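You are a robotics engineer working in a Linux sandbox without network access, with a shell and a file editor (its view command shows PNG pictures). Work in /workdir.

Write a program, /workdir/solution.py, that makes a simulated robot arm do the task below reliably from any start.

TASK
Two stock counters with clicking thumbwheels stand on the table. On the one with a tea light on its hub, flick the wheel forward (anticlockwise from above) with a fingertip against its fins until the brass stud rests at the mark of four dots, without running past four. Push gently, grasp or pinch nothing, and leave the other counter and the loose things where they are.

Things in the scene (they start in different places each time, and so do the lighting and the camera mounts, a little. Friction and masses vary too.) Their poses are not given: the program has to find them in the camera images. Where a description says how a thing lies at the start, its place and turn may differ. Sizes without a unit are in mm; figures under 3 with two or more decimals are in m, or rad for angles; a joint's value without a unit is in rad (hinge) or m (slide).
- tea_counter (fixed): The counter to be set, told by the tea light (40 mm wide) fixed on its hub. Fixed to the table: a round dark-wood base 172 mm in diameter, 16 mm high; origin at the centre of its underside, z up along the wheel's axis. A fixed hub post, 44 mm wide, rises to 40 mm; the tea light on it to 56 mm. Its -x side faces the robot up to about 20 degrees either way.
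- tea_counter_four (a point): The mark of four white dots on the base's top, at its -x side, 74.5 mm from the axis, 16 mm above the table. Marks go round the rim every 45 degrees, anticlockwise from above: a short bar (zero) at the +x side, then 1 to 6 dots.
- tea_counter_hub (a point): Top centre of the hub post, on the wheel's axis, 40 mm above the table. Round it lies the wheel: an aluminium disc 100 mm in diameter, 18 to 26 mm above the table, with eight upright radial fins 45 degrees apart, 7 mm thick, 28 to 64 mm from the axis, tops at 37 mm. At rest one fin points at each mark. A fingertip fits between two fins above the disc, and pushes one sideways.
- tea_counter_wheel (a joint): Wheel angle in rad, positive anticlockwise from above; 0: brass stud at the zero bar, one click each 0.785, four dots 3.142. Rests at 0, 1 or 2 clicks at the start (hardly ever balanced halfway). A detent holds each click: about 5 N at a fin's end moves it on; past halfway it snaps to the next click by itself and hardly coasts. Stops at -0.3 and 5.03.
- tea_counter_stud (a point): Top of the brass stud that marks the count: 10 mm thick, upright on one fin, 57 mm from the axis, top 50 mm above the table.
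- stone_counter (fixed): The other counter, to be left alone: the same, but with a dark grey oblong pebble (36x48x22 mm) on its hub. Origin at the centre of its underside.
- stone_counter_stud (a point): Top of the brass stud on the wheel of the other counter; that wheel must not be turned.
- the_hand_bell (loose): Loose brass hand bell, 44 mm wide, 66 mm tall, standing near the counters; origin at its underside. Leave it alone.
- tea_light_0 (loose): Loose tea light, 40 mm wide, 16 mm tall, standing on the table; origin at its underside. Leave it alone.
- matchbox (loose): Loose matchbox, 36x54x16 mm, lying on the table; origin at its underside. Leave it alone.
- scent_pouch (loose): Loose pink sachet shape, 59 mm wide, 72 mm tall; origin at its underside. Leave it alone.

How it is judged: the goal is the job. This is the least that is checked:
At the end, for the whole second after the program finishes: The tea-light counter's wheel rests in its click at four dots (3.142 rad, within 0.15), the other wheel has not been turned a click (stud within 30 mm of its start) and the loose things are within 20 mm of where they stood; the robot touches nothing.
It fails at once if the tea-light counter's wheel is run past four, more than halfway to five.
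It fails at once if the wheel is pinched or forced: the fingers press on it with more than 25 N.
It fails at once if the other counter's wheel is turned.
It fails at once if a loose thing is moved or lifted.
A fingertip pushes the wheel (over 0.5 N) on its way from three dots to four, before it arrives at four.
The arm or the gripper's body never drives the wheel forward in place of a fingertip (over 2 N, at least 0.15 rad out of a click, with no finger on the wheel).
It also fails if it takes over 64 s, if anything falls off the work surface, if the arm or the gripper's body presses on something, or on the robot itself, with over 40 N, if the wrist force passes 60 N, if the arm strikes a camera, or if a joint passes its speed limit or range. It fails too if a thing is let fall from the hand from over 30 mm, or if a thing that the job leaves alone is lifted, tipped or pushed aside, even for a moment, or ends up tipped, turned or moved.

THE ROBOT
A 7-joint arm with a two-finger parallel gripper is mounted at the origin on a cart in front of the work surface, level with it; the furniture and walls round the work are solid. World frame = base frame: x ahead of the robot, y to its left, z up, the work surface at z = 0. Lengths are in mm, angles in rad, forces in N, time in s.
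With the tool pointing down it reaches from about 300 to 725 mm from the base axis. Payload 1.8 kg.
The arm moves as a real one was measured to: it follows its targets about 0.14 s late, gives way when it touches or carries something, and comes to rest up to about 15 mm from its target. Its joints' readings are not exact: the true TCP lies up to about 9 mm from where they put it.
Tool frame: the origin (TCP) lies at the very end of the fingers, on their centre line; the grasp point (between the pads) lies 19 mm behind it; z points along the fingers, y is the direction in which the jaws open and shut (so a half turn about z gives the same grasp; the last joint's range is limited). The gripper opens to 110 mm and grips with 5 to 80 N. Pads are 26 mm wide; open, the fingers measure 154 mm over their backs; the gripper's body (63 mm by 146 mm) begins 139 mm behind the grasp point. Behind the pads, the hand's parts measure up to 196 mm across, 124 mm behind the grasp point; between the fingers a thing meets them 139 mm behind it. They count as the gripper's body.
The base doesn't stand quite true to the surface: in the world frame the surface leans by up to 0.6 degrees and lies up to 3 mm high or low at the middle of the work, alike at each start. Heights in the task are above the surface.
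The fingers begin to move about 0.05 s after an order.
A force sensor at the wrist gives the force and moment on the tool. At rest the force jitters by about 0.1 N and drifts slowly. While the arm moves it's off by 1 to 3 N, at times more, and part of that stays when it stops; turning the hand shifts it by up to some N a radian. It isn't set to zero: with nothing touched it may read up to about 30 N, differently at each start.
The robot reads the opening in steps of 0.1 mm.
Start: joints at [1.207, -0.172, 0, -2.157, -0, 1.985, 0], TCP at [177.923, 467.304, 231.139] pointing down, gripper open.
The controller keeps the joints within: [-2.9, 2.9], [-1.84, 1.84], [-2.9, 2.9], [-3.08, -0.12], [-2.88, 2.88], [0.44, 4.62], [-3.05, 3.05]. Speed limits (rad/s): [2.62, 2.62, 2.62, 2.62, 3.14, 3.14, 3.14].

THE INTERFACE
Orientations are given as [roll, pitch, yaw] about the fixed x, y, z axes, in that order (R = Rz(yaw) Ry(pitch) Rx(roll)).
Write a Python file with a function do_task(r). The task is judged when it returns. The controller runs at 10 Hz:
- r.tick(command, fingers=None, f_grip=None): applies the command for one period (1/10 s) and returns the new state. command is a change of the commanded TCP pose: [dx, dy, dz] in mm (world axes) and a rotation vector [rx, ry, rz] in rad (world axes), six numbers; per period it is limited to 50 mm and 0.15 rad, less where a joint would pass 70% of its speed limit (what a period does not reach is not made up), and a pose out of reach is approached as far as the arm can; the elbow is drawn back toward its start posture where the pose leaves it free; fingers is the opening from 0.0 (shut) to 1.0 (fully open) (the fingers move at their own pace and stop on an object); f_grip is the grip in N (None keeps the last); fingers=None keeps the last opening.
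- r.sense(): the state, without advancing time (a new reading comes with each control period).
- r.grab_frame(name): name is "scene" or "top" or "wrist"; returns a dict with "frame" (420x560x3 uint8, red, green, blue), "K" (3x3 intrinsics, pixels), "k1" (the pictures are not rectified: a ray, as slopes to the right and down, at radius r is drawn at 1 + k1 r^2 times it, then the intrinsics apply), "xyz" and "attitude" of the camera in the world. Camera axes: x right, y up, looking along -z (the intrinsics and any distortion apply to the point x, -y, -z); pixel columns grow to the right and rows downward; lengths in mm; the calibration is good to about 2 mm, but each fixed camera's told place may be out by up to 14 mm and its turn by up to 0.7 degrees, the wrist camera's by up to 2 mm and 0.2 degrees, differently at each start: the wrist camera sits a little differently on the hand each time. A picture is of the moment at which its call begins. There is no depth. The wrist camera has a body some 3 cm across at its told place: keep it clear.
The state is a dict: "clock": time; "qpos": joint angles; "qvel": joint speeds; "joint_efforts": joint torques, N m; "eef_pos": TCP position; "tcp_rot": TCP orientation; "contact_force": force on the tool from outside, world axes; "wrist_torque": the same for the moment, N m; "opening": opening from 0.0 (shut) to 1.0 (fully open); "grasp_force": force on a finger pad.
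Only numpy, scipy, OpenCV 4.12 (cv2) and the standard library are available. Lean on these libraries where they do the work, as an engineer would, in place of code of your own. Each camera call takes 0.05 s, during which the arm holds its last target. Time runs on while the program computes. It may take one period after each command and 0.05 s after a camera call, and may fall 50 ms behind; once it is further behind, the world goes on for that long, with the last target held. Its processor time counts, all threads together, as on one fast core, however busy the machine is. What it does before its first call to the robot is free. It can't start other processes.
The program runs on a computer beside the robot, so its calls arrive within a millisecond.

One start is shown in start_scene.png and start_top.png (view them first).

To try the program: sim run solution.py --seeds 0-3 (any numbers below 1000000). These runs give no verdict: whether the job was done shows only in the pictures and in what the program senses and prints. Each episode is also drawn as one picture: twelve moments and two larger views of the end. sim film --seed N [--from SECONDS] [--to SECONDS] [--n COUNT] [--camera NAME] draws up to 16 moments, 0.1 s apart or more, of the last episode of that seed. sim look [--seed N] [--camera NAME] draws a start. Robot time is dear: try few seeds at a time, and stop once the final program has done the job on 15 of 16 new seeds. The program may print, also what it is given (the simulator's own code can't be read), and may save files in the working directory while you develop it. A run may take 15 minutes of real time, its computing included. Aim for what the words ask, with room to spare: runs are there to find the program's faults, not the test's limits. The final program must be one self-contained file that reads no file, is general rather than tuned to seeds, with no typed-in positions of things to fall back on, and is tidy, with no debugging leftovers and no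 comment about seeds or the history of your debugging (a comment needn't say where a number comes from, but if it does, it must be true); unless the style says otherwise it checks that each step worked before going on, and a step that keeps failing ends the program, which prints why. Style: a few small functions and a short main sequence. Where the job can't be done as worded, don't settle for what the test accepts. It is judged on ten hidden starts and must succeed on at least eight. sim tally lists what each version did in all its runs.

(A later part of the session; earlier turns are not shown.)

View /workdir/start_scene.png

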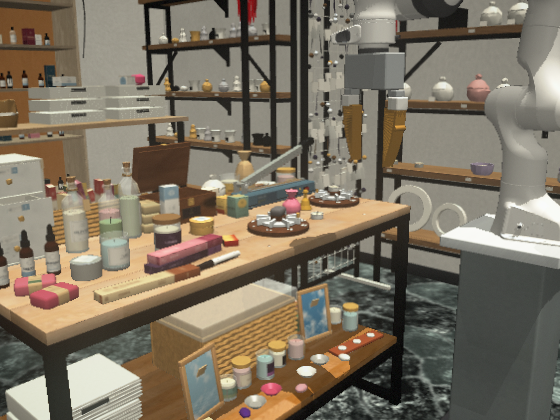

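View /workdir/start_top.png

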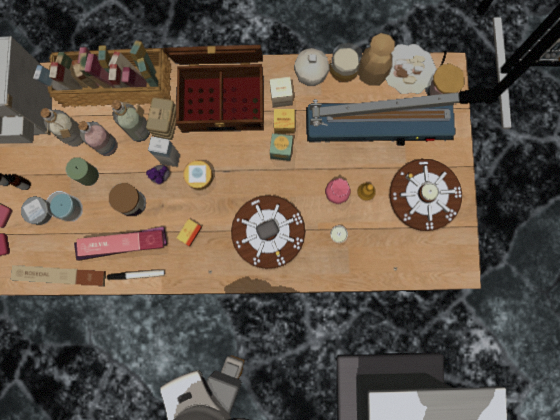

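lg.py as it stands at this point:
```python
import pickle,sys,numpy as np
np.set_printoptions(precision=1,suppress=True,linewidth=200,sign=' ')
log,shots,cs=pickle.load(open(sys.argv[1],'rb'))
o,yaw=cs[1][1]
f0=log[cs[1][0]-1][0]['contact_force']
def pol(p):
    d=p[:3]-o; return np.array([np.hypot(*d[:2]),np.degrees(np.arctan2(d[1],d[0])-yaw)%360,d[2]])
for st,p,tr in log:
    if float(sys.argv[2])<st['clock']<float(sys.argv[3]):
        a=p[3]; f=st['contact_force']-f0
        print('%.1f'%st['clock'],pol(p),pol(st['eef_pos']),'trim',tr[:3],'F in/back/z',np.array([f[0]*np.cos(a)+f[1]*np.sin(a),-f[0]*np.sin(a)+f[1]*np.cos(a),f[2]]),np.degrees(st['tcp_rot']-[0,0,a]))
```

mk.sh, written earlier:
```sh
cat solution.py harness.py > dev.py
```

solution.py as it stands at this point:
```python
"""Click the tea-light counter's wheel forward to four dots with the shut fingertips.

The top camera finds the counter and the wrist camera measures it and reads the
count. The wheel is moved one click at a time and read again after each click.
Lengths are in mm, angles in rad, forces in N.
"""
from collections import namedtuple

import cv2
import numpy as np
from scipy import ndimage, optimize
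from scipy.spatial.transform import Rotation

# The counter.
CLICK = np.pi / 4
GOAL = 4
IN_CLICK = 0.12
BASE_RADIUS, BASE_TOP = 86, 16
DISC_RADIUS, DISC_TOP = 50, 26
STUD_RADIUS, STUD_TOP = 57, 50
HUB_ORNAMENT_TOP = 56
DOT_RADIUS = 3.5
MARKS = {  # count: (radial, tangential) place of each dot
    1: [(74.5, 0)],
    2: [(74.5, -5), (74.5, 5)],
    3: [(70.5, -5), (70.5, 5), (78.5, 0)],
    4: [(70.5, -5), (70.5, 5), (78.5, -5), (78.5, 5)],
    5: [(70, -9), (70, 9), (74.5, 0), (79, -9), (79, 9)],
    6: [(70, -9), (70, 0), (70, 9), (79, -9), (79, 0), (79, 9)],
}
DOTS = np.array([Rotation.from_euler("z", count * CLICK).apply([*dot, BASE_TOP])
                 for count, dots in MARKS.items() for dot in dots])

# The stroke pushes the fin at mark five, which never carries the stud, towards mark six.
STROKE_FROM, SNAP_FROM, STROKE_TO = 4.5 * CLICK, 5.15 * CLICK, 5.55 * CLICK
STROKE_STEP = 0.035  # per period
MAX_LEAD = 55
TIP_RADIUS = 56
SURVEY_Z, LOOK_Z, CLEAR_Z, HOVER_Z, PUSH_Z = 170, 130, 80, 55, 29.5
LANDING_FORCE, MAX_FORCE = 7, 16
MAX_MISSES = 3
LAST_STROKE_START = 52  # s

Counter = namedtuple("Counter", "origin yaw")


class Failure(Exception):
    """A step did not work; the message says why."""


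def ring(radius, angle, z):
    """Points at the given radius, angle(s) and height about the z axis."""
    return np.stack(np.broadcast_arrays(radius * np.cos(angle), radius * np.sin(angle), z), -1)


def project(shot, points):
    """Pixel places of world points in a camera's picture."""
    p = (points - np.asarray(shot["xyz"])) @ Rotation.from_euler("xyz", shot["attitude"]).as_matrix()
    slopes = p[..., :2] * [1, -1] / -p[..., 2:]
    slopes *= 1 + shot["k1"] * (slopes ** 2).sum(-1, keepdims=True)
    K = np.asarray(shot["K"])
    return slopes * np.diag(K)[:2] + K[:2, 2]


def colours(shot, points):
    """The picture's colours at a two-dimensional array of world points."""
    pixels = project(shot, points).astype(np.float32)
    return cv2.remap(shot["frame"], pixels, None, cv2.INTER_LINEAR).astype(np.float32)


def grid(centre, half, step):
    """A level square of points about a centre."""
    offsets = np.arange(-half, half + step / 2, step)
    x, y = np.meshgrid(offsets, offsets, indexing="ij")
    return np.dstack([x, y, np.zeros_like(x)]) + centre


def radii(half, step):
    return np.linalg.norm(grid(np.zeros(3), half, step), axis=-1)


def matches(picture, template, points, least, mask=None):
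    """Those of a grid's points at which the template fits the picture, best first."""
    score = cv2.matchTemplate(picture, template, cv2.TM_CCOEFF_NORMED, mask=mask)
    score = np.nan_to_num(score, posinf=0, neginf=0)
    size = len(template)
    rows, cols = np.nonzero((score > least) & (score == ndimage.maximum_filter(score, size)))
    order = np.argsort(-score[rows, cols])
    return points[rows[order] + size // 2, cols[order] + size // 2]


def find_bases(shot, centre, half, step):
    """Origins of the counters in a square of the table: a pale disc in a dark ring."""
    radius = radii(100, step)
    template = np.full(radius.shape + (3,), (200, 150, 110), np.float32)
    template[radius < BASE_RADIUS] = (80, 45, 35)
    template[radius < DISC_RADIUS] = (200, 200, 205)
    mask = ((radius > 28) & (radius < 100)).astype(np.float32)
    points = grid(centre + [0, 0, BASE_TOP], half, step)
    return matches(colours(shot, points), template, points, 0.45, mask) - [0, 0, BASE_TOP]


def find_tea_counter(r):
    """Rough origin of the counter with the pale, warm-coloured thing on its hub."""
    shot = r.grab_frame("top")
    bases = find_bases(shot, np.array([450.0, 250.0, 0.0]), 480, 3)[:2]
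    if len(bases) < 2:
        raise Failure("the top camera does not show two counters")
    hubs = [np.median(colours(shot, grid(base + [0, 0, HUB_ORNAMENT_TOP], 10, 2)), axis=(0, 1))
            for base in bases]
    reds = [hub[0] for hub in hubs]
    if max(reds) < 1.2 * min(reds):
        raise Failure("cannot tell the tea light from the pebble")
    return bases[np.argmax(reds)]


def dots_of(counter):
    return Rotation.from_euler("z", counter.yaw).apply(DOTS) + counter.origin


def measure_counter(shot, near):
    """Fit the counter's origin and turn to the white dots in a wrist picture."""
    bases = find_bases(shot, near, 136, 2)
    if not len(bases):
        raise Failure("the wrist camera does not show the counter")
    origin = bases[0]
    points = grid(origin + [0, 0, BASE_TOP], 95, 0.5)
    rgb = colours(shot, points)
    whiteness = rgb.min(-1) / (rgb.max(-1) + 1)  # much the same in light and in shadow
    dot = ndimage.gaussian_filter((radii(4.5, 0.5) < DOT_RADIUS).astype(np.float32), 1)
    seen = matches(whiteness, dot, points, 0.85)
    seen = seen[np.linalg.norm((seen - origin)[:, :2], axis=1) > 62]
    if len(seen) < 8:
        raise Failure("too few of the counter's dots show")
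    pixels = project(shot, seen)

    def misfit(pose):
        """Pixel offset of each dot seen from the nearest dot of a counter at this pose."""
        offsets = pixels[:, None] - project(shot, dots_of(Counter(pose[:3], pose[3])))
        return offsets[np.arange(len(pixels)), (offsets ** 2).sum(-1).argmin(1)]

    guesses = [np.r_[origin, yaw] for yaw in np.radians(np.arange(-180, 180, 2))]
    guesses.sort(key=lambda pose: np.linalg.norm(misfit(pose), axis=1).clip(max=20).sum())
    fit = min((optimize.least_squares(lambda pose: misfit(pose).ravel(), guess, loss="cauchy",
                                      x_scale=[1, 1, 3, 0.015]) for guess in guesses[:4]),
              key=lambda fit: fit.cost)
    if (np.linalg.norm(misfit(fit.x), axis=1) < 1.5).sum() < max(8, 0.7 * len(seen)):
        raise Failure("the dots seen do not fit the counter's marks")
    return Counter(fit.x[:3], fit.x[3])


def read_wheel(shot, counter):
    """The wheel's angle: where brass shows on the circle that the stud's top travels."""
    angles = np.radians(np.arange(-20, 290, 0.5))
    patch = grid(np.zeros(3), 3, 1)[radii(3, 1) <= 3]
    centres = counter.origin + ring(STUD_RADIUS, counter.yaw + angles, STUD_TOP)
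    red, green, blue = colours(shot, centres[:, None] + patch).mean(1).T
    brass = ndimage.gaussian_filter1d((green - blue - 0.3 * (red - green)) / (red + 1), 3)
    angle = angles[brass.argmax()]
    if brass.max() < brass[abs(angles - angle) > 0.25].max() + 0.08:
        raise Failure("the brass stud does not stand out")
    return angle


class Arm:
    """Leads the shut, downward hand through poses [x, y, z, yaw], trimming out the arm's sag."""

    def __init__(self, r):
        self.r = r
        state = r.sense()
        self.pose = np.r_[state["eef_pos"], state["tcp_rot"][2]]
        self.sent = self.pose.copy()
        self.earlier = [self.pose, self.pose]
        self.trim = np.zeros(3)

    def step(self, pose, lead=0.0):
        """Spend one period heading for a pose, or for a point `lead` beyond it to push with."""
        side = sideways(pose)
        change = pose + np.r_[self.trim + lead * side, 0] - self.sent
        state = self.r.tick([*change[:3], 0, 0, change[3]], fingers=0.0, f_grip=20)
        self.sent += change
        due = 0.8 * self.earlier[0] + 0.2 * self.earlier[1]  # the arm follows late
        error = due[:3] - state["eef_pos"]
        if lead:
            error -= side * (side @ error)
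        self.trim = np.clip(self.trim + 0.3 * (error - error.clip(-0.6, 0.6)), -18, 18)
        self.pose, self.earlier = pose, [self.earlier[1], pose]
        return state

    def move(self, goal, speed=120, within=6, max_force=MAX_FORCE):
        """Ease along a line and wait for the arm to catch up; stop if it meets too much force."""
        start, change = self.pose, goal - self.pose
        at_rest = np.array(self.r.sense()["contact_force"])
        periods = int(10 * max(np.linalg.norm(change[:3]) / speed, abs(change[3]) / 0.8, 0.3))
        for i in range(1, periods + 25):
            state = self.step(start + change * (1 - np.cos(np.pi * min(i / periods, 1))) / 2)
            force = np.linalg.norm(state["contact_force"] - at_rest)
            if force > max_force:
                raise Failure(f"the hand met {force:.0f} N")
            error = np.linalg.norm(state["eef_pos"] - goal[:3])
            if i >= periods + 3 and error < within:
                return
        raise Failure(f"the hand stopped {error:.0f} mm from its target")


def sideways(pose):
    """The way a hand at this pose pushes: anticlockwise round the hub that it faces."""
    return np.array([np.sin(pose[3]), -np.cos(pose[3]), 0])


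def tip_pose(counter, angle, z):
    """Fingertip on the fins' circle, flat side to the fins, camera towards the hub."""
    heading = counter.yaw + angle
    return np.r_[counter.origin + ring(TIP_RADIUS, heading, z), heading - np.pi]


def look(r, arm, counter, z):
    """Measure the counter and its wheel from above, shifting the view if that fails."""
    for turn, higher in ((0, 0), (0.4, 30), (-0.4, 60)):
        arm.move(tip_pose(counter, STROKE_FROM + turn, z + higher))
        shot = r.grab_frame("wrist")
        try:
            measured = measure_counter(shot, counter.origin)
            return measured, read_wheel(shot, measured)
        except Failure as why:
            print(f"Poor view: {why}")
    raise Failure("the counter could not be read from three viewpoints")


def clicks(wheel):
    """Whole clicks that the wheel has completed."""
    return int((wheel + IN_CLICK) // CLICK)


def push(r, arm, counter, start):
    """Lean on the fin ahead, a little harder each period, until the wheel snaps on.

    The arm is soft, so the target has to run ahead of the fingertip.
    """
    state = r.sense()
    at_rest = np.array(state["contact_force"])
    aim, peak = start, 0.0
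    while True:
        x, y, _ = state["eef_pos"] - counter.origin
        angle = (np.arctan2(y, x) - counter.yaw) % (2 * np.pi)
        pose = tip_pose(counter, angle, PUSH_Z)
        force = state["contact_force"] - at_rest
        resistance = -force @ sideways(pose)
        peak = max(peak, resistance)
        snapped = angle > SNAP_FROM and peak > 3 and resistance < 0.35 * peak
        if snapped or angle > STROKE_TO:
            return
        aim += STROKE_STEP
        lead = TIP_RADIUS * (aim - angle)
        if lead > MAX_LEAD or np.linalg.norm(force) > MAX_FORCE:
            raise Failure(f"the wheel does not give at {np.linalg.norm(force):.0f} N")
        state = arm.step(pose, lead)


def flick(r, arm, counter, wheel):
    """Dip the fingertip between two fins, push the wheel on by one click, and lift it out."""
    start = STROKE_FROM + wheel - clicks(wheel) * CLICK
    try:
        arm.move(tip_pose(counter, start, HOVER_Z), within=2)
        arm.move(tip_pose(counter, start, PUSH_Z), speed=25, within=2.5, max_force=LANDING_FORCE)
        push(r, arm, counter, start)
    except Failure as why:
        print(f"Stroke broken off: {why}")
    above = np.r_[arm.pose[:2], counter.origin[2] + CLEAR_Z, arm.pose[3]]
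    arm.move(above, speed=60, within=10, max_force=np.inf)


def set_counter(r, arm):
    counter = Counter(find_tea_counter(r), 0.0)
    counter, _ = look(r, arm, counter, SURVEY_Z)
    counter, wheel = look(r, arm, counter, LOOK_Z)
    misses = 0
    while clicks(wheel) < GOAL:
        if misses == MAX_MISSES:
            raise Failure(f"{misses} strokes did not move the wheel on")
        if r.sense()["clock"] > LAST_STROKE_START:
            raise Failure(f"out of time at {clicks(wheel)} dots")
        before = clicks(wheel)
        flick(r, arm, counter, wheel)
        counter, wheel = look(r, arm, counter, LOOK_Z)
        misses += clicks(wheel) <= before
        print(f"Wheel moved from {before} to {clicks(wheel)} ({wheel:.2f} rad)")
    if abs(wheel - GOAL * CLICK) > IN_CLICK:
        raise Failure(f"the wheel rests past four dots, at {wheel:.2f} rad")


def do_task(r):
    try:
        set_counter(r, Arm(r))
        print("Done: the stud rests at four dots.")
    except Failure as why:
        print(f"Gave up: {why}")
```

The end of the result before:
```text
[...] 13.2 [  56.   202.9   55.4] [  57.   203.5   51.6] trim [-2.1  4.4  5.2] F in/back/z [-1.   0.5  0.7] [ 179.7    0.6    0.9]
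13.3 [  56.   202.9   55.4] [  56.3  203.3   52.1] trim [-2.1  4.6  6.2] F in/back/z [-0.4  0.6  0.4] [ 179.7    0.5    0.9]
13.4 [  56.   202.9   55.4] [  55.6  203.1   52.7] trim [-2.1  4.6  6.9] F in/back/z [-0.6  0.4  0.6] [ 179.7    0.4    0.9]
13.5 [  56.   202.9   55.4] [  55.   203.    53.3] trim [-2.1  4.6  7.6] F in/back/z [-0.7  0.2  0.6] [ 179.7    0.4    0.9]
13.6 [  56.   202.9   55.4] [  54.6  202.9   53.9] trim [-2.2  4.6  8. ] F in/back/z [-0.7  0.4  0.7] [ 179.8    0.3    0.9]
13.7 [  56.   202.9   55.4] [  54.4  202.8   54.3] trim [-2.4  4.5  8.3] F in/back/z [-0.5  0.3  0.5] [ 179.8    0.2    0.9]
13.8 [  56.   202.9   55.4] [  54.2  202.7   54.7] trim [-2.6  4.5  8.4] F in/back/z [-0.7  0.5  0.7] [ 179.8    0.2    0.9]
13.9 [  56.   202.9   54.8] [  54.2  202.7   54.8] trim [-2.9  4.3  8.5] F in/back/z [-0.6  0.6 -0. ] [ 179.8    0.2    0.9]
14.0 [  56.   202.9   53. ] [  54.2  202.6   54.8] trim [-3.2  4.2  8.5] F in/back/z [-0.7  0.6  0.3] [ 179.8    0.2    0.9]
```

```bash
cd /workdir; python3 - <<'E'
s=open('solution.py').read()
def rep(a,b):
    global s
    assert a in s,a
    s=s.replace(a,b)
rep('''STROKE_FROM, SNAP_FROM, STROKE_TO = 4.5 * CLICK, 5.15 * CLICK, 5.55 * CLICK
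STROKE_STEP = 0.035  # per period
''','''STROKE_FROM, SNAP_FROM, STROKE_TO = 4.5 * CLICK, 5.1 * CLICK, 5.5 * CLICK
STROKE_STEP = 0.035  # per period
PAD_SKEW = 0.3  # turns the finger so that it bears on the fin's end, where least force is needed
''')
rep('''        if lead:
            error -= side * (side @ error)
''','''        if lead:  # while pushing, leave the push to the lead and never lift the tip off the fin
            error -= side * (side @ error)
            error[2] = min(error[2], 0)
''')
rep('''        pose = tip_pose(counter, angle, PUSH_Z)
''','''        skew = [0, 0, 0, min(aim - start, PAD_SKEW)]
        pose = tip_pose(counter, angle, PUSH_Z) + skew
''')
rep('''STROKE_TO:
            return
''','''STROKE_TO:
            arm.step(tip_pose(counter, STROKE_TO, PUSH_Z) + skew)
            return
''')
open('solution.py','w').write(s)
E
sh mk.sh; rm d/r_*; sim run dev.py --seeds 1,3;  python3 lg.py d/r_511_403.pkl 6 11
```

```text
seed 1: ran (29.12 s, 0.28 s of it while the program computed)
  peaks (forces smoothed over 0.04 s; joint_speed as a share of its limit): {'wrist_N': 8.13, 'joint_speed': 0.45}
  printed:
    t 2.8 [510.7 404.2   4.2] [ 6.2 89.5]
    t 3.5 [511.  403.9   4.6] [ 6.2 90. ]
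    t 12.4 [511.1 403.6   4.9] [  6.2 134.5]
    Wheel moved from 2 to 3 (2.35 rad)
    t 21.3 [511.2 403.6   4.9] [  6.2 180.5]
    Wheel moved from 3 to 4 (3.15 rad)
    touch at 24.593835914763147 [-0.5 -0.1  2.6]
seed 3: ran (50.66 s, 0.46 s of it while the program computed)
  peaks (forces smoothed over 0.04 s; joint_speed as a share of its limit): {'wrist_N': 10.73, 'joint_speed': 0.45}
  printed:
    t 3.2 [504.9 364.9   5.4] [-11.8  -1. ]
    t 3.9 [504.5 364.9   4.9] [-11.7  -0.5]
    Stroke broken off: the hand stopped 3 mm from its target
    t 8.4 [504.5 364.7   4.9] [-11.8  -0.5]
    Wheel moved from 0 to 0 (-0.01 rad)
    t 16.7 [504.5 364.7   5.1] [-11.7  44. ]
    Wheel moved from 0 to 1 (0.77 rad)
    t 25.2 [504.5 364.7   5.2] [-11.8  89. ]
    Wheel moved from 1 to 2 (1.55 rad)
    t 34.0 [504.4 364.9   5.3] [-11.7 135. ]
    Wheel moved from 2 to 3 (2.36 rad)
    t 42.7 [504.3 364.8   5.1] [-11.7 180. ]
    Wheel moved from 3 to 4 (3.14 rad)
    touch at 23.9697973934094 [-0.6  0.2  2.7]
seed 1 drawn, picture: /workdir/pics/film_8_1.png
seed 3 drawn, picture: /workdir/pics/film_8_3.png
2 run
6.1 [  56.   202.5   29.5] [  55.5  201.8   28.1] trim [-0.2  1.9 -0.3] F in/back/z [ 0.2  0.5  1. ] [179.4   0.3  -0.5]
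6.2 [  56.   202.5   29.5] [  55.4  201.9   28.1] trim [-0.2  1.8 -0. ] F in/back/z [ 0.1  0.8  0.8] [179.4   0.3  -0.5]
6.3 [  56.   201.8   29.5] [  55.2  202.8   28.1] trim [-0.2  1.8 -0. ] F in/back/z [ 0.2  0.4  0.8] [ 179.4    0.4    0.2]
6.4 [  56.   201.9   29.5] [  55.1  204.1   28. ] trim [-0.2  1.8 -0. ] F in/back/z [ 0.1  1.   0.9] [179.5   0.4  -0.7]
6.5 [  56.   202.8   29.5] [  54.9  205.7   28. ] trim [-0.2  1.8 -0. ] F in/back/z [ 0.1 -0.   0.2] [179.6   0.4  -1.4]
6.6 [  56.   204.1   29.5] [  54.7  207.5   27.9] trim [-0.2  1.8 -0. ] F in/back/z [-0.1  0.5  0.7] [179.8   0.5  -1.8]
6.7 [  56.   205.7   29.5] [  54.6  209.2   27.8] trim [-0.2  1.8 -0. ] F in/back/z [-0.9  0.1  1.8] [179.9   0.5  -2.1]
6.8 [  56.   207.5   29.5] [  54.5  210.7   27.8] trim [-0.2  1.8 -0. ] F in/back/z [-0.   0.6 -0. ] [-179.9    0.5   -2.4]
6.9 [  56.   209.2   29.5] [  54.5  212.4   27.8] trim [-0.2  1.8 -0. ] F in/back/z [-0.  -0.4  0.5] [-179.7    0.4   -2.5]
7.0 [  56.   210.7   29.5] [  54.5  214.2   27.7] trim [-0.2  1.8 -0. ] F in/back/z [ 0.3  0.2  0.6] [-179.7    0.4   -2.4]
7.1 [  56.   212.4   29.5] [  54.6  216.    27.7] trim [-0.2  1.8 -0. ] F in/back/z [ 0.6  0.4  0.7] [-179.6    0.4   -2.6]
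7.2 [  56.   214.2   29.5] [  54.6  216.8   27.7] trim [-0.2  1.8 -0. ] F in/back/z [ 0.1  2.1  1. ] [-179.5    0.3   -2.6]
7.3 [  56.   216.    29.5] [  54.6  216.8   27.7] trim [-0.2  1.8 -0. ] F in/back/z [-0.9  1.5  1.4] [-179.4    0.3   -2.2]
7.4 [  56.   216.8   29.5] [  54.7  217.2   27.8] trim [-0.2  1.8 -0. ] F in/back/z [-0.9  2.4  1.6] [-179.4    0.3   -1.8]
7.5 [  56.   216.8   29.5] [  54.7  217.8   27.8] trim [-0.2  1.8 -0. ] F in/back/z [-0.3  2.8  1.9] [-179.3    0.2   -1.2]
7.6 [  56.   217.2   29.5] [  54.8  218.4   27.8] trim [-0.2  1.7 -0. ] F in/back/z [-0.1  3.4  1.4] [-179.3    0.2   -1.1]
7.7 [  56.   217.8   29.5] [  54.9  219.3   27.8] trim [-0.2  1.7 -0. ] F in/back/z [ 0.2  3.1  1.5] [-179.3    0.2   -1.1]
7.8 [  56.   218.4   29.5] [  55.   220.4   27.8] trim [-0.2  1.7 -0. ] F in/back/z [ 0.7  3.5  2. ] [-179.3    0.2   -1.1]
7.9 [  56.   219.3   29.5] [  55.1  221.5   27.9] trim [-0.2  1.7 -0. ] F in/back/z [ 1.3  3.5  1.1] [-179.3    0.2   -1.1]
8.0 [  56.   220.4   29.5] [  55.1  222.8   28. ] trim [-0.2  1.7 -0. ] F in/back/z [ 1.3  3.9  2.2] [-179.3    0.1   -1.2]
8.1 [  56.   221.5   29.5] [  55.2  224.1   28.2] trim [-0.2  1.7 -0. ] F in/back/z [ 1.2  4.2  1.5] [-179.3    0.1   -1.2]
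8.2 [  56.   222.8   29.5] [  55.2  225.4   28.4] trim [-0.2  1.7 -0. ] F in/back/z [ 1.6  4.5  1. ] [-179.3    0.    -1.3]
8.3 [  56.   224.1   29.5] [  55.2  226.7   28.5] trim [-0.2  1.7 -0. ] F in/back/z [ 0.8  5.2  2. ] [-179.3   -0.    -1.3]
8.4 [  56.   225.4   29.5] [  55.2  227.9   28.5] trim [-0.2  1.7 -0. ] F in/back/z [ 0.6  4.6  2.1] [-179.2   -0.    -1.3]
8.5 [  56.   226.7   29.5] [  55.3  229.    28.5] trim [-0.2  1.7 -0. ] F in/back/z [ 1.2  4.7  1.3] [-179.2   -0.    -1.4]
8.6 [  56.   227.9   29.5] [  55.3  230.1   28.4] trim [-0.2  1.7 -0. ] F in/back/z [ 1.1  5.5  1.6] [-179.1    0.    -1.3]
8.7 [  56.   229.    29.5] [  55.4  231.2   28.4] trim [-0.2  1.7 -0. ] F in/back/z [ 0.5  5.5  1.5] [-179.     0.1   -1.3]
8.8 [  56.   230.1   29.5] [  55.4  232.2   28.4] trim [-0.2  1.7 -0. ] F in/back/z [ 0.9  5.5  1.9] [-178.9    0.1   -1.3]
8.9 [  56.   231.2   29.5] [  55.4  233.2   28.4] trim [-0.2  1.7 -0. ] F in/back/z [ 0.1  6.1  1.9] [-178.8    0.2   -1.3]
9.0 [  56.   232.2   29.5] [  55.5  234.1   28.4] trim [-0.2  1.7 -0. ] F in/back/z [ 0.6  6.6  2.2] [-178.7    0.2   -1.3]
9.1 [  56.   233.2   29.5] [  55.6  234.7   28.4] trim [-0.2  1.7 -0. ] F in/back/z [ 0.6  7.2  2.3] [-178.6    0.3   -1.2]
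9.2 [  56.   234.1   29.5] [  55.6  235.2   28.4] trim [-0.2  1.7 -0. ] F in/back/z [ 0.8  7.3  3.2] [-178.5    0.4   -1.2]
9.3 [  56.   234.7   29.5] [  55.6  235.9   28.4] trim [-0.2  1.7 -0. ] F in/back/z [ 1.1  7.1  2.7] [-178.4    0.4   -1.1]
9.4 [  56.   235.2   29.5] [  55.3  238.6   28.4] trim [-0.2  1.7 -0. ] F in/back/z [-0.7  4.5  1.2] [-178.4    0.4   -1. ]
9.5 [  56.   235.9   29.5] [  54.6  247.5   29.4] trim [-0.2  1.7 -0. ] F in/back/z [ 1.2  0.4 -0.2] [-178.9    0.3   -0.7]
9.6 [  56.   238.6   29.5] [  55.   255.5   30. ] trim [-0.2  2.  -0. ] F in/back/z [ 1.  -1.9  2.1] [-179.3    0.1   -0.6]
9.7 [  56.   247.5   29.5] [  54.1  254.3   28.7] trim [-5.4  3.2 -0. ] F in/back/z [-0.  -2.2  1.6] [-179.5    0.    -4.9]
9.8 [  56.   247.5   31.4] [  51.1  247.4   26.7] trim [-9.2  3.6  0. ] F in/back/z [-0.2 -0.7  1.7] [-179.3   -0.    -2.8]
9.9 [  56.   247.5   36.9] [  49.9  243.6   27.2] trim [-9.4  2.4  0.8] F in/back/z [-0.7 -1.9  0. ] [-179.4    0.1   -1.9]
10.0 [  56.   247.5   45.1] [  49.1  244.2   32.4] trim [-9.1  0.5  2.2] F in/back/z [ 0.9 -0.6 -0.7] [-179.7   -0.1   -1.5]
10.1 [  56.   247.5   54.8] [  49.6  244.4   41.6] trim [-9.1 -1.5  3.9] F in/back/z [ 0.9 -1.7  0.1] [-179.8   -0.1   -1.3]
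10.2 [  56.   247.5   64.4] [  50.8  244.    53.7] trim [-9.  -3.5  5.3] F in/back/z [ 1.6 -0.7  1.9] [-179.9   -0.1   -1.1]
10.3 [  56.   247.5   72.6] [  52.3  243.9   66.1] trim [-8.8 -5.1  6. ] F in/back/z [-0.4 -2.2  1.6] [179.9  -0.   -1. ]
10.4 [  56.   247.5   78.1] [  53.9  244.4   76.3] trim [-8.3 -6.3  6. ] F in/back/z [ 0.5 -0.7  1.5] [179.8  -0.   -1. ]
10.5 [  56.   247.5   80. ] [  55.2  245.6   82. ] trim [-7.9 -7.   5.4] F in/back/z [ 0.3 -1.1  1.3] [179.7  -0.   -0.9]
10.6 [  56.   247.5   80. ] [  56.5  246.7   83.1] trim [-7.6 -7.2  4.6] F in/back/z [ 0.8 -1.1  1. ] [179.6  -0.   -0.9]
10.7 [  56.   247.5   80. ] [  58.4  246.6   81.7] trim [-7.5 -7.2  3.8] F in/back/z [ 0.1 -0.6  0.8] [179.7   0.1  -0.9]
10.8 [  56.   247.5   80. ] [  60.1  246.1   80.3] trim [-7.2 -6.7  3.5] F in/back/z [ 1.  -0.5  0.8] [179.9   0.2  -1. ]
10.9 [  55.8  246.9   80.7] [  60.7  246.1   79.9] trim [-6.6 -5.9  3.5] F in/back/z [ 1.  -0.7  0.7] [179.9   0.3  -0.2]
11.0 [  55.1  245.1   82.9] [  60.8  246.2   80. ] trim [-6.  -4.8  3.5] F in/back/z [ 0.2 -1.1  1.1] [ 179.9    0.3    0.8]
```

```bash
cd /workdir; python3 lg.py d/r_504_364.pkl 4.3 15.5
```

```text
4.4 [  55.9  202.1   73.9] [  51.4  200.1   92. ] trim [ 0.1  4.7  3.8] F in/back/z [ 0.  -1.6  1.2] [179.3  -0.4   1.3]
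4.5 [  56.   202.    60.1] [  53.2  200.5   72.3] trim [-0.9  4.1  3. ] F in/back/z [ 0.5 -0.1  0.7] [179.1  -0.2   1.3]
4.6 [  56.  202.   55.] [  55.1  201.5   58. ] trim [-1.5  3.7  2.8] F in/back/z [-0.2  0.1 -0.4] [ 178.9    0.     1.3]
4.7 [  56.  202.   55.] [  56.1  202.    52. ] trim [-1.5  3.7  3. ] F in/back/z [ 0.  -0.4 -0.4] [ 178.8    0.2    1.3]
4.8 [  56.  202.   55.] [  55.8  201.9   51.8] trim [-1.5  3.7  3.7] F in/back/z [-0.2 -0.3  0.5] [ 178.9    0.2    1.2]
4.9 [  56.  202.   55.] [  55.5  201.7   51.8] trim [-1.5  3.7  4.5] F in/back/z [-0.2 -0.1  0.7] [ 178.9    0.2    1.2]
5.0 [  56.  202.   55.] [  55.5  201.7   51.8] trim [-1.5  3.7  5.3] F in/back/z [-0.2 -0.3  0.6] [ 179.     0.2    1.2]
5.1 [  56.  202.   55.] [  55.5  201.5   51.8] trim [-1.5  3.7  6.1] F in/back/z [ 0.1 -0.7  0.6] [ 179.     0.2    1.1]
5.2 [  56.  202.   55.] [  55.5  201.2   52.2] trim [-1.5  3.7  6.9] F in/back/z [-0.  -0.5  0.3] [ 179.1    0.2    1.1]
5.3 [  56.  202.   55.] [  55.3  200.8   52.9] trim [-1.5  3.6  7.5] F in/back/z [ 0.2 -0.6  0.2] [ 179.1    0.2    1.1]
5.4 [  56.  202.   55.] [  55.1  200.5   53.6] trim [-1.5  3.4  7.9] F in/back/z [ 0.3 -0.4  0.7] [ 179.2    0.1    1.1]
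5.5 [  56.  202.   55.] [  54.9  200.2   54.3] trim [-1.5  3.1  8.2] F in/back/z [-0.1 -0.3  0.4] [ 179.3    0.1    1.1]
5.6 [  56.  202.   55.] [  54.7  200.2   54.7] trim [-1.6  2.7  8.2] F in/back/z [ 0.1 -0.5  0.5] [ 179.3    0.1    1.1]
5.7 [  56.  202.   55.] [  54.6  200.2   54.9] trim [-1.7  2.3  8.2] F in/back/z [-0.1 -0.6  0.8] [ 179.4    0.1    1. ]
5.8 [  56.  202.   55.] [  54.5  200.3   55. ] trim [-1.9  1.9  8.2] F in/back/z [-0.1 -0.3  0.8] [ 179.4    0.1    1. ]
5.9 [  56.  202.   55.] [  54.4  200.4   54.9] trim [-2.1  1.6  8.2] F in/back/z [ 0.2 -0.4  0.5] [ 179.4    0.1    1. ]
6.0 [  56.  202.   55.] [  54.4  200.5   54.9] trim [-2.3  1.2  8.2] F in/back/z [ 0.1 -0.3  0.5] [ 179.4    0.1    1. ]
6.1 [  56.  202.   55.] [  54.4  200.5   55. ] trim [-2.5  0.9  8.2] F in/back/z [-0.2 -0.5  0.5] [ 179.5    0.1    1. ]
6.2 [  56.  202.   55.] [  54.4  200.5   55.1] trim [-2.7  0.5  8.2] F in/back/z [ 0.  -0.4  0.5] [ 179.5    0.1    0.9]
6.3 [  56.  202.   55.] [  54.3  200.4   55.2] trim [-2.9  0.2  8.2] F in/back/z [-0.  -0.3  0.5] [ 179.5    0.1    0.9]
6.4 [  56.  202.   55.] [  54.3  200.4   55.3] trim [-3.2 -0.2  8.2] F in/back/z [-0.  -0.5  0.4] [ 179.5    0.1    0.9]
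6.5 [  56.  202.   55.] [  54.2  200.4   55.4] trim [-3.4 -0.5  8.2] F in/back/z [ 0.1 -0.4  0.5] [ 179.6    0.1    0.9]
6.6 [  56.  202.   55.] [  54.2  200.4   55.5] trim [-3.7 -0.9  8.2] F in/back/z [ 0.  -0.2  0.8] [ 179.6    0.1    0.9]
6.7 [  56.  202.   55.] [  54.1  200.4   55.5] trim [-4.  -1.3  8.2] F in/back/z [ 0.2 -0.4  0.7] [ 179.6    0.1    0.9]
6.8 [  56.  202.   55.] [  54.1  200.4   55.6] trim [-4.3 -1.6  8.2] F in/back/z [ 0.1 -0.3  0.6] [ 179.6    0.1    0.9]
6.9 [  56.  202.   55.] [  54.   200.4   55.7] trim [-4.6 -2.   8.2] F in/back/z [-0.  -0.3  0.5] [ 179.7    0.1    0.9]
7.0 [  56.  202.   55.] [  53.9  200.3   56. ] trim [-4.9 -2.4  8.2] F in/back/z [ 0.1 -0.2  0.3] [ 179.7    0.1    0.8]
7.1 [  56.   202.    58.7] [  53.6  200.1   57.6] trim [-5.3 -2.8  8. ] F in/back/z [ 0.1 -0.8  0.3] [ 179.8    0.     0.8]
7.2 [  56.   202.    67.5] [  54.3  200.3   62. ] trim [-5.7 -3.3  7.6] F in/back/z [-0.3 -0.6 -0.7] [ 179.8    0.     0.8]
7.3 [  56.   202.    76.3] [  55.4  200.7   69.4] trim [-5.9 -3.7  7.3] F in/back/z [ 0.  -0.5 -0.2] [ 179.9    0.1    0.8]
7.4 [  56.  202.   80.] [  56.   200.9   76.9] trim [-5.9 -3.9  7.3] F in/back/z [ 0.2 -0.6  1.1] [-180.    -0.     0.8]
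7.5 [  56.  202.   80.] [  56.1  200.8   81.6] trim [-5.9 -4.   7.3] F in/back/z [ 0.2 -0.2  1.3] [-179.9   -0.1    0.8]
7.6 [  56.  202.   80.] [  56.   200.9   83. ] trim [-5.9 -4.2  7. ] F in/back/z [ 0.  -0.5  0.5] [-179.8   -0.2    0.8]
7.7 [  56.  202.   80.] [  56.3  201.1   82.9] trim [-5.9 -4.3  6.3] F in/back/z [-0.1 -0.6  0.5] [-179.9   -0.1    0.8]
7.8 [  56.   202.1   87.3] [  57.5  201.8   84.1] trim [-5.9 -4.4  5.6] F in/back/z [-0.  -0.7 -0.6] [-179.9    0.1    0.7]
7.9 [  56.   202.2  105. ] [  59.7  202.6   91.3] trim [-5.7 -4.4  5. ] F in/back/z [-1.  -1.7 -0.3] [-180.     0.3    0.5]
8.0 [  56.   202.4  122.7] [  60.4  202.6  105.7] trim [-4.8 -4.2  5. ] F in/back/z [-0.7 -0.3  0.9] [-179.9    0.4    0.3]
8.1 [  56.   202.5  130. ] [  59.5  202.   121. ] trim [-3.7 -4.1  5.7] F in/back/z [ 0.6 -0.5  1.8] [-179.7    0.2    0.2]
8.2 [  56.   202.5  130. ] [  58.6  201.8  130.5] trim [-2.8 -4.1  6.5] F in/back/z [-0.2 -0.7  1.5] [-179.5   -0.1    0.2]
8.3 [  56.   202.5  130. ] [  58.2  202.2  133.1] trim [-2.2 -4.1  6.5] F in/back/z [-0.3 -0.5  1.3] [-179.5   -0.2    0.1]
8.5 [  56.   202.5  130. ] [  58.4  203.1  133. ] trim [-1.7 -4.1  5.7] F in/back/z [-0.  -0.6  0.7] [-179.5   -0.1    0.1]
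8.6 [  56.   202.5  125. ] [  58.7  203.4  131.9] trim [-1.2 -3.9  5. ] F in/back/z [ 0.4 -0.7  1.6] [-179.5    0.     0.1]
8.7 [  56.   202.4  111.2] [  58.9  203.7  125.3] trim [-0.6 -3.7  4.3] F in/back/z [ 0.1 -0.4  2.9] [-179.6    0.1    0.2]
8.8 [  56.   202.3   92.5] [  58.   203.9  110.9] trim [-0.1 -3.3  3.6] F in/back/z [-0.5  0.3  1.8] [-179.6   -0.     0.3]
8.9 [  56.   202.2   73.7] [  57.6  204.3   90.9] trim [ 0.3 -3.   2.7] F in/back/z [-0.9 -1.1  0.4] [-179.8    0.     0.4]
9.0 [  56.   202.1   60. ] [  58.   204.9   70.8] trim [ 0.4 -2.5  2.2] F in/back/z [ 2.  -1.9 -0.6] [-180.     0.2    0.5]
9.1 [  56.   202.1   54.9] [  58.4  205.2   56.6] trim [ 0.7 -1.7  2.2] F in/back/z [ 1.1  0.4 -0.8] [ 179.8    0.5    0.6]
9.2 [  56.   202.1   54.9] [  58.6  205.    50.6] trim [ 1.  -0.9  2.8] F in/back/z [ 0.2 -0.7 -0.1] [ 179.7    0.7    0.6]
9.3 [  56.   202.1   54.9] [  58.5  204.4   50.5] trim [ 1.4 -0.   3.9] F in/back/z [-0.5 -0.7  0.2] [ 179.7    0.6    0.7]
9.4 [  56.   202.1   54.9] [  57.6  203.4   51.4] trim [ 1.8  0.6  5.1] F in/back/z [-0.6 -0.3  0.6] [ 179.8    0.5    0.7]
9.5 [  56.   202.1   54.9] [  56.5  202.4   52.5] trim [ 2.   0.9  5.9] F in/back/z [-0.4 -0.9  0.8] [ 179.9    0.4    0.8]
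9.6 [  56.   202.1   54.9] [  55.4  201.6   53.4] trim [ 2.   0.9  6.5] F in/back/z [-0.  -0.7  1.1] [ 180.     0.3    0.8]
9.7 [  56.   202.1   54.9] [  54.8  201.2   53.9] trim [ 2.   0.9  6.8] F in/back/z [-0.1 -0.9  0.6] [ 180.     0.2    0.8]
9.8 [  56.   202.1   54.3] [  54.7  201.2   54. ] trim [ 1.9  0.8  6.9] F in/back/z [-0.2 -0.6  0.6] [-180.     0.2    0.8]
9.9 [  56.   202.1   52.5] [  54.7  201.2   54. ] trim [ 1.7  0.6  7. ] F in/back/z [-0.3 -0.6  0.5] [-180.     0.2    0.8]
10.0 [  56.   202.1   49.7] [  54.7  201.2   54. ] trim [ 1.5  0.5  7. ] F in/back/z [-0.1 -0.4  0.5] [-180.     0.2    0.8]
10.1 [  56.   202.1   46.1] [  54.8  201.2   53.8] trim [ 1.4  0.3  6.5] F in/back/z [ 0.3 -0.2  0.7] [-180.     0.2    0.7]
10.2 [  56.   202.1   42.2] [  55.   201.4   52.3] trim [ 1.2  0.2  5.3] F in/back/z [-0.4 -0.4  1.1] [ 180.     0.3    0.7]
10.3 [  56.   202.1   38.2] [  55.1  201.5   48.6] trim [ 1.1  0.1  3.4] F in/back/z [ 0.3 -1.1  1.1] [ 180.     0.3    0.7]
10.4 [  56.   202.1   34.7] [  55.3  201.7   43.2] trim [ 1.1  0.1  1.4] F in/back/z [-0.2  0.3  0.7] [ 180.     0.3    0.7]
10.5 [  56.   202.1   31.9] [  55.6  202.    37.2] trim [ 1.1  0.1 -0.1] F in/back/z [-0.6 -0.5  0. ] [ 179.9    0.3    0.7]
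10.6 [  56.   202.1   30.1] [  55.8  202.1   32.1] trim [ 1.1  0.1 -0.9] F in/back/z [-0.1 -0.3 -0.1] [ 179.9    0.4    0.7]
10.7 [  56.   202.1   29.4] [  55.9  202.2   29. ] trim [ 1.1  0.1 -0.9] F in/back/z [-0.3 -0.5 -0.2] [ 179.8    0.4    0.7]
10.8 [  56.   202.1   29.4] [  55.9  202.2   27.9] trim [ 1.1  0.1 -0.8] F in/back/z [-0.2 -0.5  0.1] [ 179.8    0.5    0.7]
10.9 [  56.   202.1   29.4] [  55.8  202.1   27.9] trim [ 1.1  0.1 -0.5] F in/back/z [-0.1 -0.6  0.6] [ 179.8    0.4    0.7]
11.0 [  56.   202.1   29.4] [  55.8  202.2   27.9] trim [ 1.1  0.1 -0.2] F in/back/z [ 0.  -0.6  0.6] [ 179.9    0.4    0.7]
11.1 [  56.   202.1   29.4] [  55.5  202.7   27.9] trim [ 1.1  0.1 -0.2] F in/back/z [-0.1 -0.4  0.2] [ 179.9    0.4    0.6]
11.2 [  56.   202.2   29.4] [  55.2  203.3   27.9] trim [ 1.1  0.1 -0.2] F in/back/z [-0.1 -0.1  0.3] [179.9   0.5  -0.8]
11.3 [  56.   202.7   29.4] [  54.8  204.3   27.9] trim [ 1.   0.1 -0.2] F in/back/z [-0.3 -0.   0.1] [180.    0.5  -1.5]
11.4 [  56.   203.3   29.4] [  54.2  206.1   27.7] trim [ 0.9  0.1 -0.2] F in/back/z [ 0.5  0.1  0.9] [-179.9    0.5   -1.7]
11.5 [  56.   204.3   29.4] [  53.6  208.3   27.5] trim [ 0.7  0.1 -0.2] F in/back/z [-0.8  0.2  0.3] [-179.9    0.6   -1.9]
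11.6 [  56.1  206.1   29.4] [  53.2  210.5   27.2] trim [ 0.5  0.1 -0.2] F in/back/z [-0.3  0.3  0.9] [-179.9    0.6   -2.2]
11.7 [  56.1  208.3   29.4] [  52.9  212.5   26.9] trim [ 0.2  0.  -0.2] F in/back/z [-0.6 -0.5  0.8] [-179.8    0.6   -2.5]
11.8 [  56.1  210.5   29.4] [  53.   213.6   26.6] trim [ 0.  -0.  -0.2] F in/back/z [-1.2  0.4  0.9] [-179.7    0.6   -2.7]
11.9 [  56.1  212.5   29.4] [  53.   214.1   26.6] trim [-0.2 -0.1 -0.2] F in/back/z [ 0.   1.   1.3] [-179.5    0.6   -3. ]
12.0 [  56.1  213.5   29.4] [  53.1  214.7   26.4] trim [-0.4 -0.3 -0.2] F in/back/z [-0.8  1.9  1.2] [-179.4    0.6   -2.6]
12.1 [  56.1  214.1   29.4] [  53.2  215.1   26.3] trim [-0.8 -0.6 -0.2] F in/back/z [-1.4  1.9  2.1] [-179.4    0.6   -1.7]
12.2 [  56.1  214.6   29.4] [  53.2  215.6   26.2] trim [-1.1 -0.8 -0.2] F in/back/z [-1.4  2.8  3.4] [-179.4    0.6   -1.4]
12.3 [  56.1  215.1   29.4] [  53.2  216.3   26.2] trim [-1.5 -1.1 -0.2] F in/back/z [-1.8  3.4  4. ] [-179.3    0.6   -1.2]
12.4 [  56.1  215.6   29.4] [  53.1  217.3   26.1] trim [-1.9 -1.4 -0.2] F in/back/z [-1.9  4.   4. ] [-179.3    0.6   -1.1]
12.5 [  56.1  216.3   29.4] [  53.   218.7   26.1] trim [-2.2 -1.7 -0.2] F in/back/z [-2.1  3.8  3.7] [-179.3    0.6   -1. ]
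12.6 [  56.1  217.3   29.4] [  53.   220.2   26.1] trim [-2.5 -1.9 -0.2] F in/back/z [-1.3  4.2  3.6] [-179.3    0.6   -1.1]
12.7 [  56.1  218.7   29.4] [  53.   221.7   26.1] trim [-2.7 -2.1 -0.2] F in/back/z [-1.1  4.7  3.9] [-179.3    0.6   -1.2]
12.8 [  56.1  220.2   29.4] [  53.   223.2   26.1] trim [-2.9 -2.3 -0.2] F in/back/z [-1.3  4.6  3.8] [-179.3    0.6   -1.3]
12.9 [  56.1  221.7   29.4] [  53.   224.6   26.1] trim [-3.1 -2.5 -0.2] F in/back/z [-1.4  5.3  4. ] [-179.2    0.6   -1.3]
13.0 [  56.1  223.1   29.4] [  53.   226.    26.1] trim [-3.2 -2.7 -0.2] F in/back/z [-0.7  5.5  4. ] [-179.2    0.5   -1.3]
13.1 [  56.1  224.6   29.4] [  53.   227.3   26.1] trim [-3.4 -3.  -0.2] F in/back/z [-1.9  5.7  4.5] [-179.1    0.5   -1.3]
13.2 [  56.1  225.9   29.4] [  53.   228.6   26.1] trim [-3.6 -3.2 -0.2] F in/back/z [-1.1  6.1  4.1] [-179.1    0.5   -1.3]
13.3 [  56.1  227.3   29.4] [  53.1  229.9   26.1] trim [-3.7 -3.5 -0.2] F in/back/z [-2.2  6.3  4.2] [-179.1    0.5   -1.2]
13.4 [  56.1  228.6   29.4] [  53.1  231.1   26.1] trim [-3.9 -3.7 -0.2] F in/back/z [-0.8  6.3  5.2] [-179.1    0.4   -1.2]
13.5 [  56.1  229.9   29.4] [  53.2  231.9   26.1] trim [-4.  -4.  -0.2] F in/back/z [-0.8  7.5  4.4] [-179.     0.4   -1.2]
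13.6 [  56.1  231.1   29.4] [  53.3  232.6   26.1] trim [-4.1 -4.3 -0.2] F in/back/z [-0.8  8.6  3.5] [-179.     0.4   -1.2]
13.7 [  56.1  231.9   29.4] [  53.4  233.9   26.1] trim [-4.3 -4.6 -0.2] F in/back/z [ 0.1  6.4  3.6] [-179.     0.4   -1. ]
13.8 [  56.1  232.6   29.4] [  53.3  237.9   26.3] trim [-4.4 -4.9 -0.2] F in/back/z [ 0.   1.6  2.3] [-179.     0.2   -0.8]
13.9 [  56.1  233.9   29.4] [  55.1  246.2   26.3] trim [-4.4 -5.  -0.2] F in/back/z [-2.4 -0.8  0.9] [-179.3    0.2    0.1]
14.0 [  56.2  247.5   29.4] [  57.5  249.8   25.5] trim [-7.3 -2.8  0.5] F in/back/z [-0.5  0.   0.2] [-179.3    0.3   -9.4]
14.1 [  56.2  247.5   31.4] [  57.7  247.4   24.9] trim [-9.8 -0.2  1.5] F in/back/z [-1.   1.2  0.6] [-179.3    0.3   -7.5]
14.2 [  56.2  247.5   36.8] [  55.4  243.1   27.2] trim [-9.7  0.   2.8] F in/back/z [-0.3 -0.3 -0.3] [-179.3    0.1   -6.7]
14.3 [  56.2  247.5   45. ] [  53.8  240.1   33.4] trim [-9.  -0.7  4.2] F in/back/z [ 0.8  0.4 -0.4] [-179.4   -0.1   -6.3]
14.4 [  56.2  247.5   54.7] [  54.5  239.7   43. ] trim [-8.  -2.4  5.6] F in/back/z [ 0.3 -0.2  0.4] [-179.4   -0.2   -6.1]
14.5 [  56.2  247.5   64.3] [  55.9  240.1   54.8] trim [-6.7 -4.   6.6] F in/back/z [-0.2 -0.1  0.3] [-179.5   -0.2   -5.9]
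14.6 [  56.2  247.5   72.5] [  57.4  241.2   66.4] trim [-5.2 -5.3  7. ] F in/back/z [-1.  -0.2  1. ] [-179.7   -0.2   -5.9]
14.7 [  56.2  247.5   78. ] [  58.6  243.    75.6] trim [-3.7 -5.9  7. ] F in/back/z [-1.2 -0.1  0.8] [-179.8   -0.3   -5.8]
14.8 [  56.2  247.5   79.9] [  59.2  245.    80.6] trim [-2.3 -5.9  6.6] F in/back/z [-0.3 -0.   1.4] [-180.    -0.4   -5.8]
14.9 [  56.2  247.5   79.9] [  59.4  246.4   81.7] trim [-1.4 -5.8  6.1] F in/back/z [-0.7  0.1  0.6] [180.   -0.4  -5.8]
15.0 [  56.2  247.5   79.9] [  59.8  247.2   81.6] trim [-0.7 -5.4  5.7] F in/back/z [-0.3  0.2  0.5] [180.   -0.4  -5.8]
15.1 [  56.2  247.5   79.9] [  60.   247.5   81.6] trim [-0.2 -4.7  5.4] F in/back/z [-0.7  0.   0.4] [180.   -0.4  -5.8]
15.2 [  55.9  246.9   80.7] [  60.1  247.7   81.7] trim [ 0.2 -3.9  5.1] F in/back/z [-0.2 -0.1  0.8] [180.   -0.4  -5.1]
15.3 [  55.3  245.1   82.8] [  59.9  247.9   82.3] trim [ 0.6 -3.1  4.8] F in/back/z [-1.   0.6  0.2] [-180.    -0.3   -4.1]
15.4 [  54.3  242.2   86.2] [  58.8  247.3   84.1] trim [ 0.8 -2.   4.6] F in/back/z [ 0.4 -0.9  0.4] [-180.    -0.3   -3.4]
15.5 [  53.3  238.3   90.7] [  56.4  244.6   87. ] trim [ 0.8 -0.8  4.6] F in/back/z [ 0.  -0.3  0.2] [-179.9   -0.2   -2.7]
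```

```bash
cd /workdir; python3 - <<'E'
s=open('solution.py').read()
def rep(a,b):
    global s
    assert a in s,a
    s=s.replace(a,b)
rep("170, 130, 80, 55, 29.5","170, 130, 80, 55, 30.5")
rep('''        if lead:  # while pushing, leave the push to the lead and never lift the tip off the fin
            error -= side * (side @ error)
            error[2] = min(error[2], 0)
''','''        if lead:  # while pushing, leave the push to the lead and let the tip ride a little low
            error -= side * (side @ error)
            error[2] -= np.clip(error[2], 0, 1.5)
''')
rep('''- self.sent
        state''','''- self.sent
        change = change.clip(-MAX_CHANGE, MAX_CHANGE)
        state''')
rep('''MAX_MISSES = 3
''','''MAX_CHANGE = np.array([28, 28, 28, 0.14])  # per period, within the controller's limits
MAX_MISSES = 3
''')
rep("HOVER_Z), within=2)","HOVER_Z), within=4)")
rep("speed=25, within=2.5,","speed=25, within=3.5,")
rep("0.35 * peak","0.45 * peak")
a=s.index('def find_tea_counter'); b=s.index('def dots_of')
s=s[:a]+'''def waxiness(shot, origin):
    """How bright and yellow the thing on the hub is, against the aluminium disc round it."""
    angles = np.radians(np.arange(0, 360, 5))[None]
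    hub, disc = (np.median(colours(shot, origin + ring(radius, angles, z)), axis=(0, 1))
                 for radius, z in ((11, HUB_ORNAMENT_TOP), (42, DISC_TOP)))
    red, _, blue = hub / (disc + 1)
    return red - blue


def find_tea_counter(r):
    """Rough origin of the counter with the tea light, from the top camera."""
    shot = r.grab_frame("top")
    bases = find_bases(shot, np.array([450.0, 250.0, 0.0]), 480, 3)[:2]
    if len(bases) < 2:
        raise Failure("the top camera does not show two counters")
    wax = [waxiness(shot, base) for base in bases]
    if abs(wax[0] - wax[1]) < 0.04:
        raise Failure("cannot tell the tea light from the pebble")
    return bases[np.argmax(wax)]


'''+s[b:]
open('solution.py','w').write(s)
E
cat > a5.py <<'E'
from solution import *
import pickle,glob,sys
np.set_printoptions(precision=2,suppress=True,linewidth=200)
for f in sorted(glob.glob('d/r_*')):
    log,shots,cs=pickle.load(open(f,'rb'))
    top=shots[0][1]; b=find_bases(top,np.array([450.,250,0]),480,3)
    print(f,len(b),'wax',np.array([waxiness(top,x) for x in b]))
    out=[]
    for n,shot,s in shots[1:]:
        counter=Counter(*cs[-1][1])
        angles = np.radians(np.arange(-20, 290, 0.5))
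        patch = grid(np.zeros(3), 3, 1)[radii(3, 1) <= 3]
        centres = counter.origin + ring(STUD_RADIUS, counter.yaw + angles, STUD_TOP)
        red, green, blue = colours(shot, centres[:, None] + patch).mean(1).T
        brass = ndimage.gaussian_filter1d((green - blue - 0.3 * (red - green)) / (red + 1), 3)
        a=angles[brass.argmax()]; out.append('%.2f/%.2f w%.2f'%(brass.max(),brass[abs(angles-a)>.25].max(),waxiness(shot,counter.origin)))
    print('   ',' '.join(out))
    o,yaw=cs[1][1]; P=np.array([s['eef_pos']-o for s,_,_ in log]); ref=np.array([p[2]-o[2] for _,p,_ in log])
    F=np.array([s['contact_force'] for s,_,_ in log]); F=F-F[cs[1][0]-1]
    ang=np.degrees(np.arctan2(P[:,1],P[:,0])-yaw)%360; rad=np.hypot(P[:,0],P[:,1])
    for (i,_,_),(j,_,_) in zip(cs[1:],cs[2:]):
        k=np.arange(i,j); low=k[P[k,2]<38]
        if not len(low): print('    none'); continue
        c=low[(ang[low]>215)&(ang[low]<236)&(ref[low]<32)]
        if not len(c): print('    no push'); continue
        print('    land %.0f max %.0f r %.0f-%.0f zpush %.1f-%.1f zmin %.1f Fxy %.1f Fz %.1f'%(ang[low[0]],ang[low].max(),rad[low].min(),rad[low].max(),P[c,2].min(),P[c,2].max(),P[low,2].min(),np.hypot(*F[low,:2].T).max(),F[low,2].max()))
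E
python3 a5.py; sh mk.sh; rm d/r_*; sim run dev.py --seeds 3-6 | grep -v Wheel; python3 a5.py
```

```text
d/r_504_364.pkl 2 wax [0.18 0.  ]
    0.35/0.09 w0.24 0.36/0.09 w0.21 0.36/0.09 w0.23 0.35/0.09 w0.22 0.35/0.09 w0.22 0.28/0.09 w0.22 0.28/0.09 w0.22
    none
    land 202 max 250 r 53-58 zpush 26.1-26.3 zmin 24.9 Fxy 8.6 Fz 5.2
    land 200 max 251 r 52-59 zpush 25.5-25.6 zmin 24.4 Fxy 9.0 Fz 3.7
    land 200 max 252 r 53-59 zpush 25.4-25.5 zmin 24.7 Fxy 9.5 Fz 4.0
    land 201 max 251 r 53-58 zpush 25.7-25.9 zmin 24.8 Fxy 10.1 Fz 4.8
d/r_511_403.pkl 2 wax [0.2 0. ]
    0.24/0.08 w0.15 0.25/0.08 w0.14 0.23/0.08 w0.14 0.23/0.08 w0.14
    land 201 max 255 r 49-56 zpush 27.7-28.5 zmin 26.7 Fxy 7.4 Fz 3.2
    land 202 max 248 r 50-55 zpush 28.4-29.2 zmin 27.9 Fxy 7.4 Fz 2.8
seed 3: ran (44.85 s, 0.4 s of it while the program computed)
  peaks (forces smoothed over 0.04 s; joint_speed as a share of its limit): {'wrist_N': 8.21, 'joint_speed': 0.45}
  printed:
    t 3.1 [504.9 364.9   5.4] [-11.7  -0.5]
    t 3.8 [504.4 364.9   4.8] [-11.7  -0.5]
    t 11.9 [504.6 364.8   5.1] [-11.8  44. ]
    t 20.2 [504.6 364.7   5.3] [-11.7  89.5]
    t 28.5 [504.6 364.7   5.2] [-11.7 134.5]
    t 36.9 [504.6 364.7   5.1] [-11.8 180. ]
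    touch at 24.040101261415273 [-0.8 -0.1  2.8]
seed 4: stopped at 0.05 s: the program stopped with an error, or used up its computing time (0.05 s)
  peaks (forces smoothed over 0.04 s; joint_speed as a share of its limit): {'wrist_N': 0.04, 'joint_speed': 0.0}
  printed:
    Traceback (most recent call last):
      File "/workdir/dev.py", line 330, in do_task
        a=s.arm; a.move(tip_pose(s.c,5.5*CLICK,55)); a.move(tip_pose(s.c,5.5*CLICK,33),speed=20,within=2)
                                 ^^^
    AttributeError: 'Spy' object has no attribute 'c'. Did you mean: 'cs'?
    FAIL cannot tell the tea light from the pebble
seed 5: ran (27.98 s, 0.13 s of it while the program computed)
  peaks (forces smoothed over 0.04 s; joint_speed as a share of its limit): {'wrist_N': 8.56, 'joint_speed': 0.45}
  printed:
    t 3.2 [529.4 365.5   3.4] [-8.5 90. ]
    t 3.8 [528.9 365.3   3.1] [-8.5 89.5]
    t 12.0 [529.1 365.2   3.4] [ -8.5 134.5]
    t 20.4 [529.1 365.1   3.4] [ -8.5 180. ]
    touch at 25.73338828342544 [-0.1 -0.7  2.5]
seed 6: stopped at 0.05 s: the program stopped with an error, or used up its computing time (0.05 s)
  peaks (forces smoothed over 0.04 s; joint_speed as a share of its limit): {'wrist_N': 0.04, 'joint_speed': 0.0}
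  printed:
    Traceback (most recent call last):
      File "/workdir/dev.py", line 330, in do_task
        a=s.arm; a.move(tip_pose(s.c,5.5*CLICK,55)); a.move(tip_pose(s.c,5.5*CLICK,33),speed=20,within=2)
                                 ^^^
    AttributeError: 'Spy' object has no attribute 'c'. Did you mean: 'cs'?
    FAIL cannot tell the tea light from the pebble
seed 3 drawn, picture: /workdir/pics/film_12_3.png
seed 5 drawn, picture: /workdir/pics/film_12_5.png
4 run
d/r_504_364.pkl 2 wax [0.18 0.  ]
    0.35/0.09 w0.24 0.35/0.09 w0.21 0.35/0.09 w0.22 0.35/0.09 w0.23 0.28/0.09 w0.22 0.28/0.09 w0.22
    land 202 max 248 r 53-57 zpush 27.5-27.8 zmin 27.5 Fxy 8.5 Fz 4.3
    land 201 max 247 r 51-61 zpush 27.2-30.0 zmin 27.2 Fxy 8.5 Fz 2.5
    land 201 max 252 r 51-61 zpush 27.4-30.0 zmin 27.3 Fxy 8.4 Fz 2.4
    land 201 max 252 r 51-61 zpush 27.2-29.9 zmin 27.2 Fxy 8.3 Fz 2.7
d/r_529_365.pkl 2 wax [0.09 0.05]
    0.32/0.11 w0.22 0.32/0.11 w0.22 0.32/0.11 w0.22 0.31/0.11 w0.23
    land 201 max 250 r 53-59 zpush 28.2-28.5 zmin 27.9 Fxy 8.8 Fz 4.7
    land 202 max 248 r 52-58 zpush 27.7-28.6 zmin 27.7 Fxy 8.3 Fz 3.3
```

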